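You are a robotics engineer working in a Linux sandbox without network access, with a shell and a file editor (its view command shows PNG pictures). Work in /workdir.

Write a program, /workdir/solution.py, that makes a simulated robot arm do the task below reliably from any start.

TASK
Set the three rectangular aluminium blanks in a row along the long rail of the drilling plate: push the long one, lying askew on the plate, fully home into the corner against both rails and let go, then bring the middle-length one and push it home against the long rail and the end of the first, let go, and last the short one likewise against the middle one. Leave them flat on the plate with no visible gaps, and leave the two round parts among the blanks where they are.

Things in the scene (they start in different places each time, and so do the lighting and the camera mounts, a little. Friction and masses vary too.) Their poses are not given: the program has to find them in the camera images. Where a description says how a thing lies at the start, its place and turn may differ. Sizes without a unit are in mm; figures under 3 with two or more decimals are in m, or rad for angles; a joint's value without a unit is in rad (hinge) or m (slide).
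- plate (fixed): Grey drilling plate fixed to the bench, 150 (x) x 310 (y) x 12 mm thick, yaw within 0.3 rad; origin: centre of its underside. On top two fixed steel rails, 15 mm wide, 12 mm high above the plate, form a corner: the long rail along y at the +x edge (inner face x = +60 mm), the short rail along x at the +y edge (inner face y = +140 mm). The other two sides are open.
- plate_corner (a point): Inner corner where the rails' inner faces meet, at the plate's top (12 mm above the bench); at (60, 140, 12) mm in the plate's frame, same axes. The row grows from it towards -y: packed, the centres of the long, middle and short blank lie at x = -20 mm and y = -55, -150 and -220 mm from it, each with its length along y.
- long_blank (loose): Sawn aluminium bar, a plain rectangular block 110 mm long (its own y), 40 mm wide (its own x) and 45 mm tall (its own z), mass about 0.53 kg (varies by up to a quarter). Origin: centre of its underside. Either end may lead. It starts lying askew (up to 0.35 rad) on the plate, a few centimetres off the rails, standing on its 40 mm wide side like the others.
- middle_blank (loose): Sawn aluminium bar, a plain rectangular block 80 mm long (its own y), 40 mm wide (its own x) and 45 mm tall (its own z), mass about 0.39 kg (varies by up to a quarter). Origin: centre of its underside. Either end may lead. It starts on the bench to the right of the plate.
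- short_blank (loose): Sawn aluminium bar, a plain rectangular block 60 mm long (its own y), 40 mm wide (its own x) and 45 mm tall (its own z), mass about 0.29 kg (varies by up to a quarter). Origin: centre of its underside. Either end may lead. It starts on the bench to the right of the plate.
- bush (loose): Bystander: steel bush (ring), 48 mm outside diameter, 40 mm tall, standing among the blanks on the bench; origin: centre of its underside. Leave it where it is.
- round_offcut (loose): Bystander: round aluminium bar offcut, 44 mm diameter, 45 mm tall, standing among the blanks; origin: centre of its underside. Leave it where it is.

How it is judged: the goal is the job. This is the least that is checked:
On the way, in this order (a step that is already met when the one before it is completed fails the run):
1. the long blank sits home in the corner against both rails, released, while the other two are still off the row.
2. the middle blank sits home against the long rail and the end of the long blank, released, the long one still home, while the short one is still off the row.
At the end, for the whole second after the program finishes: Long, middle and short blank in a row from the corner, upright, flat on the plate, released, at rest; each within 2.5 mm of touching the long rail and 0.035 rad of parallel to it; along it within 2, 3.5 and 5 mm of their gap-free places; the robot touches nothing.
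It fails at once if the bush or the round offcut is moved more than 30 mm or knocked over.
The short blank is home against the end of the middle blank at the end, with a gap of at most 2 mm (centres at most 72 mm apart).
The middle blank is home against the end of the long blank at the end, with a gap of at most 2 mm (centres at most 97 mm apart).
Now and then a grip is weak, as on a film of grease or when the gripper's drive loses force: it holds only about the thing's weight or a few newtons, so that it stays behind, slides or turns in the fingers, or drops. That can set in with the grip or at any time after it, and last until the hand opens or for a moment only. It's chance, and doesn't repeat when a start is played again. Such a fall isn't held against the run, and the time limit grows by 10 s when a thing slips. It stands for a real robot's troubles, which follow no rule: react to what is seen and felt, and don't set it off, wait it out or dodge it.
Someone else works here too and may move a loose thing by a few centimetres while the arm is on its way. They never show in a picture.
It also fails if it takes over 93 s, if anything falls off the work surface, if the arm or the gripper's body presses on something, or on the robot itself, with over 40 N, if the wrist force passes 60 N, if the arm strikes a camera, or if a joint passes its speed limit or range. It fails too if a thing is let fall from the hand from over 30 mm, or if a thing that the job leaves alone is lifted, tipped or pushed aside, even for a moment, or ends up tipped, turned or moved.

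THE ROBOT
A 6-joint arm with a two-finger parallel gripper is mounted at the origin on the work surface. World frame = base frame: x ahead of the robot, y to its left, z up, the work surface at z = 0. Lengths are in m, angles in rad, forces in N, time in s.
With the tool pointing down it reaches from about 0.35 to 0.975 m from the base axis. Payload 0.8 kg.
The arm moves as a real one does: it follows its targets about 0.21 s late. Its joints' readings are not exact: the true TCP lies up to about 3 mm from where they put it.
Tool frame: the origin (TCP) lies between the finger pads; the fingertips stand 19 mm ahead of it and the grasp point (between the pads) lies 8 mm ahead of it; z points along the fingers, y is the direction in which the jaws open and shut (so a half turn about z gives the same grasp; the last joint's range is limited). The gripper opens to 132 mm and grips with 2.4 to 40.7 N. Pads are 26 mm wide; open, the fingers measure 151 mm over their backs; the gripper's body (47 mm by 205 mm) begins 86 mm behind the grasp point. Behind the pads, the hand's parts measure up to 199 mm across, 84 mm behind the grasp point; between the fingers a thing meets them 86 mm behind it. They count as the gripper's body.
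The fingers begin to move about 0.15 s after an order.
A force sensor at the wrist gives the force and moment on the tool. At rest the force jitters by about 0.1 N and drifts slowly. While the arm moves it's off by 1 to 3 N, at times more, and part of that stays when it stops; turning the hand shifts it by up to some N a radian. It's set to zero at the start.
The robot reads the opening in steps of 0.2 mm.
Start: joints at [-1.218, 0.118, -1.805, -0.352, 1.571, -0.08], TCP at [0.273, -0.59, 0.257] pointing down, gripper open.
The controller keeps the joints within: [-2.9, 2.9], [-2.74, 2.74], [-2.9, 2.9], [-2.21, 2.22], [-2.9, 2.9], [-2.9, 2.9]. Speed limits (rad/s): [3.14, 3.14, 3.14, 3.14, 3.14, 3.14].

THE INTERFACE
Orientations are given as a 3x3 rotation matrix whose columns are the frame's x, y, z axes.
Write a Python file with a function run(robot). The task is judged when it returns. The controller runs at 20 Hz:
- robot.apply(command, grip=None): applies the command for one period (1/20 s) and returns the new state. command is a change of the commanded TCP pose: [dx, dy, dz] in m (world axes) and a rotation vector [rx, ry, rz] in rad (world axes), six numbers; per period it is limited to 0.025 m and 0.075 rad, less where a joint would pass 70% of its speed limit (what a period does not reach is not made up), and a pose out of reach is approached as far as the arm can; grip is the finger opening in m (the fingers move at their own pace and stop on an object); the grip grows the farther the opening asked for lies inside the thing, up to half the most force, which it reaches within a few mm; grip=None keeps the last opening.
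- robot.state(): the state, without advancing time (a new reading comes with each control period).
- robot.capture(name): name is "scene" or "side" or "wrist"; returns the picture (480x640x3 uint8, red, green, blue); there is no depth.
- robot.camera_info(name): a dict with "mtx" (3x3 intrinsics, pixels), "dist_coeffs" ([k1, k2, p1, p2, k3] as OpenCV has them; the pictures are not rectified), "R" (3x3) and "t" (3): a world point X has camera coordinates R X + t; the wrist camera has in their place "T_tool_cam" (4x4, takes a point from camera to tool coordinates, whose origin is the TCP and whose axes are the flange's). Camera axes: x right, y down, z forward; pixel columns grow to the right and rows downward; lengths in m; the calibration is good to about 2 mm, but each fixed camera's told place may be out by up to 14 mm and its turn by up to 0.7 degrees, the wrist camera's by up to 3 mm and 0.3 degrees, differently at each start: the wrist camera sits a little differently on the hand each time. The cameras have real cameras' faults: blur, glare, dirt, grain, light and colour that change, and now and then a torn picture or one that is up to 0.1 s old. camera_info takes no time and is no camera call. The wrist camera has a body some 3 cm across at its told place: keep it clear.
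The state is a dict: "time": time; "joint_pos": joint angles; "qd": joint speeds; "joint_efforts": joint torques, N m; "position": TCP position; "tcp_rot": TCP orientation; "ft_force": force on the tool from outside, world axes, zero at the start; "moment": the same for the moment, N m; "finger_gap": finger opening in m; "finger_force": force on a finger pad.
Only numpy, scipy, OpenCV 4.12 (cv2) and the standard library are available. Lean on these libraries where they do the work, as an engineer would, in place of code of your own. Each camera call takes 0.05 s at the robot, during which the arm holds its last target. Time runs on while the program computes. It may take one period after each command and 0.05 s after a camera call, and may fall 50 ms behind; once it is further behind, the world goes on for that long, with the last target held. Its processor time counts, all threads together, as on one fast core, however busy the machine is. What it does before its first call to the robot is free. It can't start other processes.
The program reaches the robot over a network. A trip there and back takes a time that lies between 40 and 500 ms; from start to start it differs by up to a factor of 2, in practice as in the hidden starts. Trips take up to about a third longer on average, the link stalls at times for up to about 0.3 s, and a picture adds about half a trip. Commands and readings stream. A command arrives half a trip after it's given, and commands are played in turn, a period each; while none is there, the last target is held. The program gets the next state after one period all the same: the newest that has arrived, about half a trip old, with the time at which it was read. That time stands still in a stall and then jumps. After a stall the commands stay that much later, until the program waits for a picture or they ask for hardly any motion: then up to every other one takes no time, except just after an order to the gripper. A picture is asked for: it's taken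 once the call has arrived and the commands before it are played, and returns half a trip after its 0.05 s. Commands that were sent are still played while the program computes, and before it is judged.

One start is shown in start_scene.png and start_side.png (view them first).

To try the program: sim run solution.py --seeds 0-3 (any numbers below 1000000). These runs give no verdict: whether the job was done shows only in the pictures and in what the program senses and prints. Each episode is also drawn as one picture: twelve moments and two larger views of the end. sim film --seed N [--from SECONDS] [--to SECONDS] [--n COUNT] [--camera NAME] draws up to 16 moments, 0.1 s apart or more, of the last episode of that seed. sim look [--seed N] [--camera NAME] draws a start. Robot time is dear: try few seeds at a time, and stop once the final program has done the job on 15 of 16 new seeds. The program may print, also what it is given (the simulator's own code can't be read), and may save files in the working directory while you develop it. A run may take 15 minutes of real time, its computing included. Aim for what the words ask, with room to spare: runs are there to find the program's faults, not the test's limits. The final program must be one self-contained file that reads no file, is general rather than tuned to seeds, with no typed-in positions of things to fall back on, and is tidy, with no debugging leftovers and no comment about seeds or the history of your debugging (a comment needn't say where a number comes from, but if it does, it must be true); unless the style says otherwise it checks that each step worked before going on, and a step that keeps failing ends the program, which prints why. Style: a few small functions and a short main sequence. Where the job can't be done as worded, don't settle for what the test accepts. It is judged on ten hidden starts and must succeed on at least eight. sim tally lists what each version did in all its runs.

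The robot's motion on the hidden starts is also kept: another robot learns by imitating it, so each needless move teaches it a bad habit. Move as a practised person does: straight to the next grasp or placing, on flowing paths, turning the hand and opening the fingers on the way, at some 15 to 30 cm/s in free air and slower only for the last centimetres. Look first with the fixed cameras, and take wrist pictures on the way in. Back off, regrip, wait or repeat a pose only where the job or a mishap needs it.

View /workdir/start_scene.png

View /workdir/start_side.png

```bash
cd /workdir; ls -la; sim --help; sim run --help; sim look --help; sim film --help; nproc; python3 -c "import cv2,scipy,numpy;print(cv2.__version__,scipy.__version__,numpy.__version__)"
```

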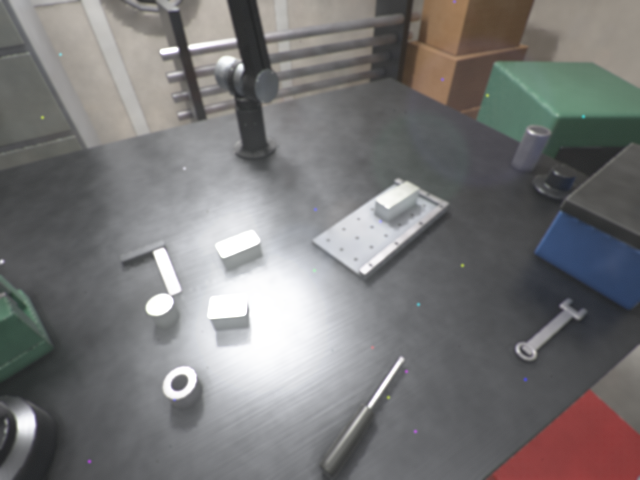

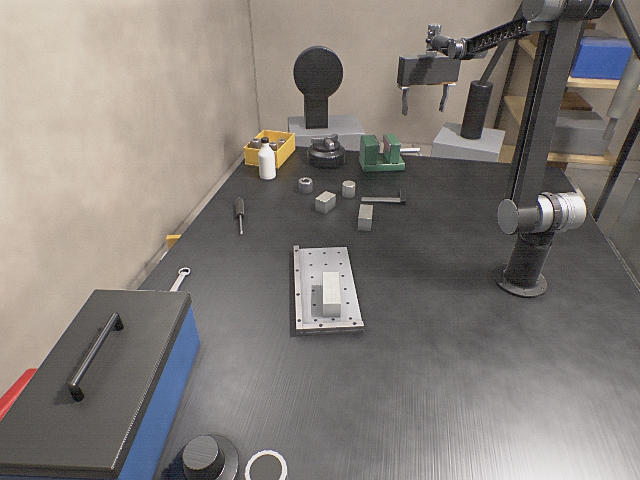

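```text
total 836
drwxr-xr-x  3 agent agent   4096 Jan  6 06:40 .
drwxr-xr-x 23 root  root    4096 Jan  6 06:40 ..
drwxr-xr-x  2 agent agent   4096 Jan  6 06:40 pics
-rw-r--r--  1 agent agent 319099 Jan  1  1970 start_scene.png
-rw-r--r--  1 agent agent 524118 Jan  1  1970 start_side.png
usage: sim [-h] {run,look,film,tally} ...

positional arguments:
  {run,look,film,tally}

options:
  -h, --help            show this help message and exit
usage: sim run [-h] [--seeds SEEDS] [--film] program

positional arguments:
  program

options:
  -h, --help     show this help message and exit
  --seeds SEEDS
  --film
usage: sim look [-h] [--seed SEED] [--camera CAMERA]

options:
  -h, --help       show this help message and exit
  --seed SEED
  --camera CAMERA
usage: sim film [-h] [--seed SEED] [--from START] [--to STOP] [--n N]
                [--camera CAMERA]

options:
  -h, --help       show this help message and exit
  --seed SEED
  --from START
  --to STOP
  --n N
  --camera CAMERA
4
4.12.0 1.16.1 2.3.5
```

```bash
cd /workdir; for s in 1 2 3; do for c in scene side wrist; do sim look --seed $s --camera $c; done; done; ls pics; sim tally
```

```text
picture: /workdir/pics/look_1.png
picture: /workdir/pics/look_2.png
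picture: /workdir/pics/look_3.png
picture: /workdir/pics/look_4.png
picture: /workdir/pics/look_5.png
picture: /workdir/pics/look_6.png
picture: /workdir/pics/look_7.png
picture: /workdir/pics/look_8.png
picture: /workdir/pics/look_9.png
look_1.png
look_2.png
look_3.png
look_4.png
look_5.png
look_6.png
look_7.png
look_8.png
look_9.png
no runs yet
```

```bash
cd /workdir; python3 -c "
import cv2,numpy as np
im=[cv2.imread(f'pics/look_{i}.png') for i in range(1,10)]
print([i.shape for i in im])
cv2.imwrite('m.png',np.vstack([np.hstack(im[i:i+3]) for i in (0,3,6)]))"
```

View /workdir/m.png

```text
[(480, 640, 3), (480, 640, 3), (480, 640, 3), (480, 640, 3), (480, 640, 3), (480, 640, 3), (480, 640, 3), (480, 640, 3), (480, 640, 3)]
```

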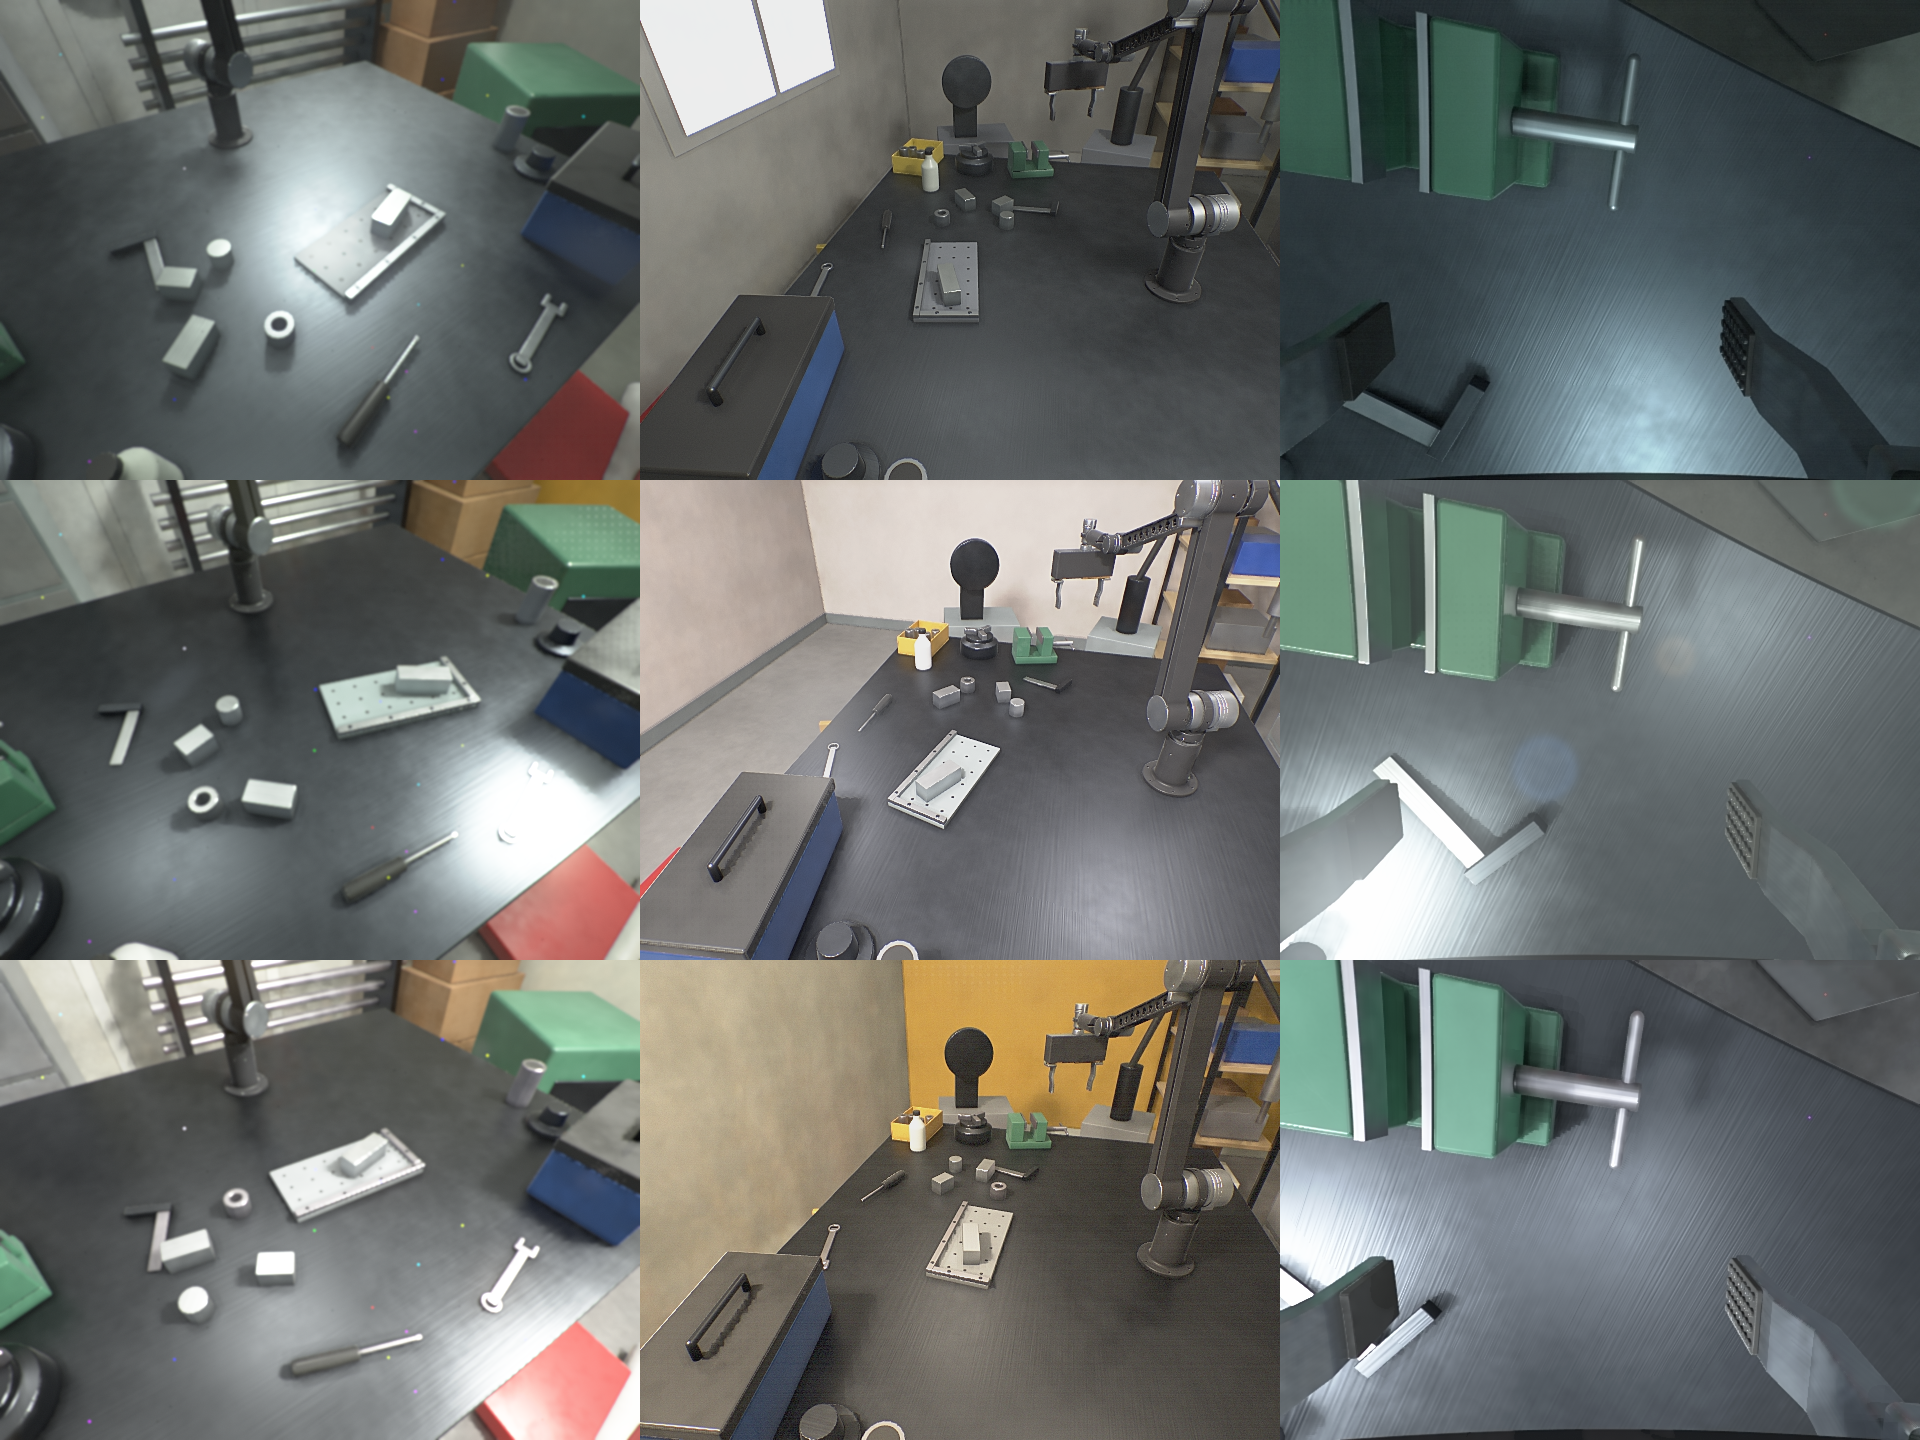

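```bash
cd /workdir; mkdir -p data; cat > probe0.py <<'E'
import numpy as np, pickle, time
def run(robot):
    np.set_printoptions(precision=4,suppress=True)
    print(robot.state())
    for n in ("scene","side","wrist"):
        print(n,robot.camera_info(n))
    for n in ("scene","side","wrist"):
        robot.capture(n); print(robot.state()['time'])
    for i in range(5): print(robot.apply(np.zeros(6))['time'])
    print([a for a in dir(robot) if a[0]!='_'])
E
sim run probe0.py --seeds 1
```

```text
seed 1: ran (2.05 s)
  peaks (forces smoothed over 0.04 s; joint_speed as a share of its limit): {'wrist_N': 0.6, 'joint_speed': 0.01}
  printed:
    {'time': 0.0, 'joint_pos': array([-1.2178,  0.1256, -1.8056, -0.3367,  1.5684, -0.08  ]), 'qd': array([-0.0005, -0.0091,  0.0306, -0.0377,  0.0056, -0.0006]), 'joint_efforts': array([  0.0345, -12.1303,  14.1852,  -1.7792,   0.0304,   0.0311]), 'position': array([ 0.271 , -0.5872,  0.2495]), 'tcp_rot': array([[ 0.4195, -0.9077, -0.0105],
           [-0.9074, -0.4196,  0.0215],
           [-0.0239,  0.0005, -0.9997]]), 'ft_force': array([0., 0., 0.]), 'moment': array([0.0121, 0.0081, 0.0046]), 'finger_force': 0.0, 'finger_gap': 0.132384}
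    scene {'mtx': array([[334.    ,   0.    , 323.2143],
           [  0.    , 334.    , 246.9286],
           [  0.    ,   0.    ,   1.    ]]), 'dist_coeffs': array([-0.0299,  0.    ,  0.    ,  0.    ,  0.    ]), 'R': array([[ 0.56  ,  0.8284,  0.0108],
           [ 0.6119, -0.4048, -0.6795],
           [-0.5585,  0.3871, -0.7336]]), 't': array([-0.274 , -0.3311,  0.9793])}
    side {'mtx': array([[413.0867,   0.    , 319.5   ],
           [  0.    , 413.0867, 239.5   ],
           [  0.    ,   0.    ,   1.    ]]), 'dist_coeffs': array([-0.,  0.,  0.,  0.,  0.]), 'R': array([[-0.9776, -0.2098, -0.0153],
           [-0.1047,  0.5484, -0.8296],
           [ 0.1824, -0.8095, -0.5581]]), 't': array([0.5285, 0.1163, 1.0341])}
    wrist {'mtx': array([[434.75,   0.  , 322.44],
           [  0.  , 434.75, 251.31],
           [  0.  ,   0.  ,   1.  ]]), 'dist_coeffs': array([0.1531, 0.    , 0.    , 0.    , 0.    ]), 'T_tool_cam': array([[ 0.0003, -0.963 , -0.2697,  0.0771],
           [ 1.    ,  0.0004, -0.0004,  0.0156],
           [ 0.0005, -0.2697,  0.963 , -0.1486],
           [ 0.    ,  0.    ,  0.    ,  1.    ]])}
    0.125
    0.2667
    0.425
    0.475
    0.525
    0.575
    0.625
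    0.675
    ['PlanningError', 'apply', 'camera_info', 'capture', 'state']
seed 1 drawn, picture: /workdir/pics/film_1_1.png
1 run
```

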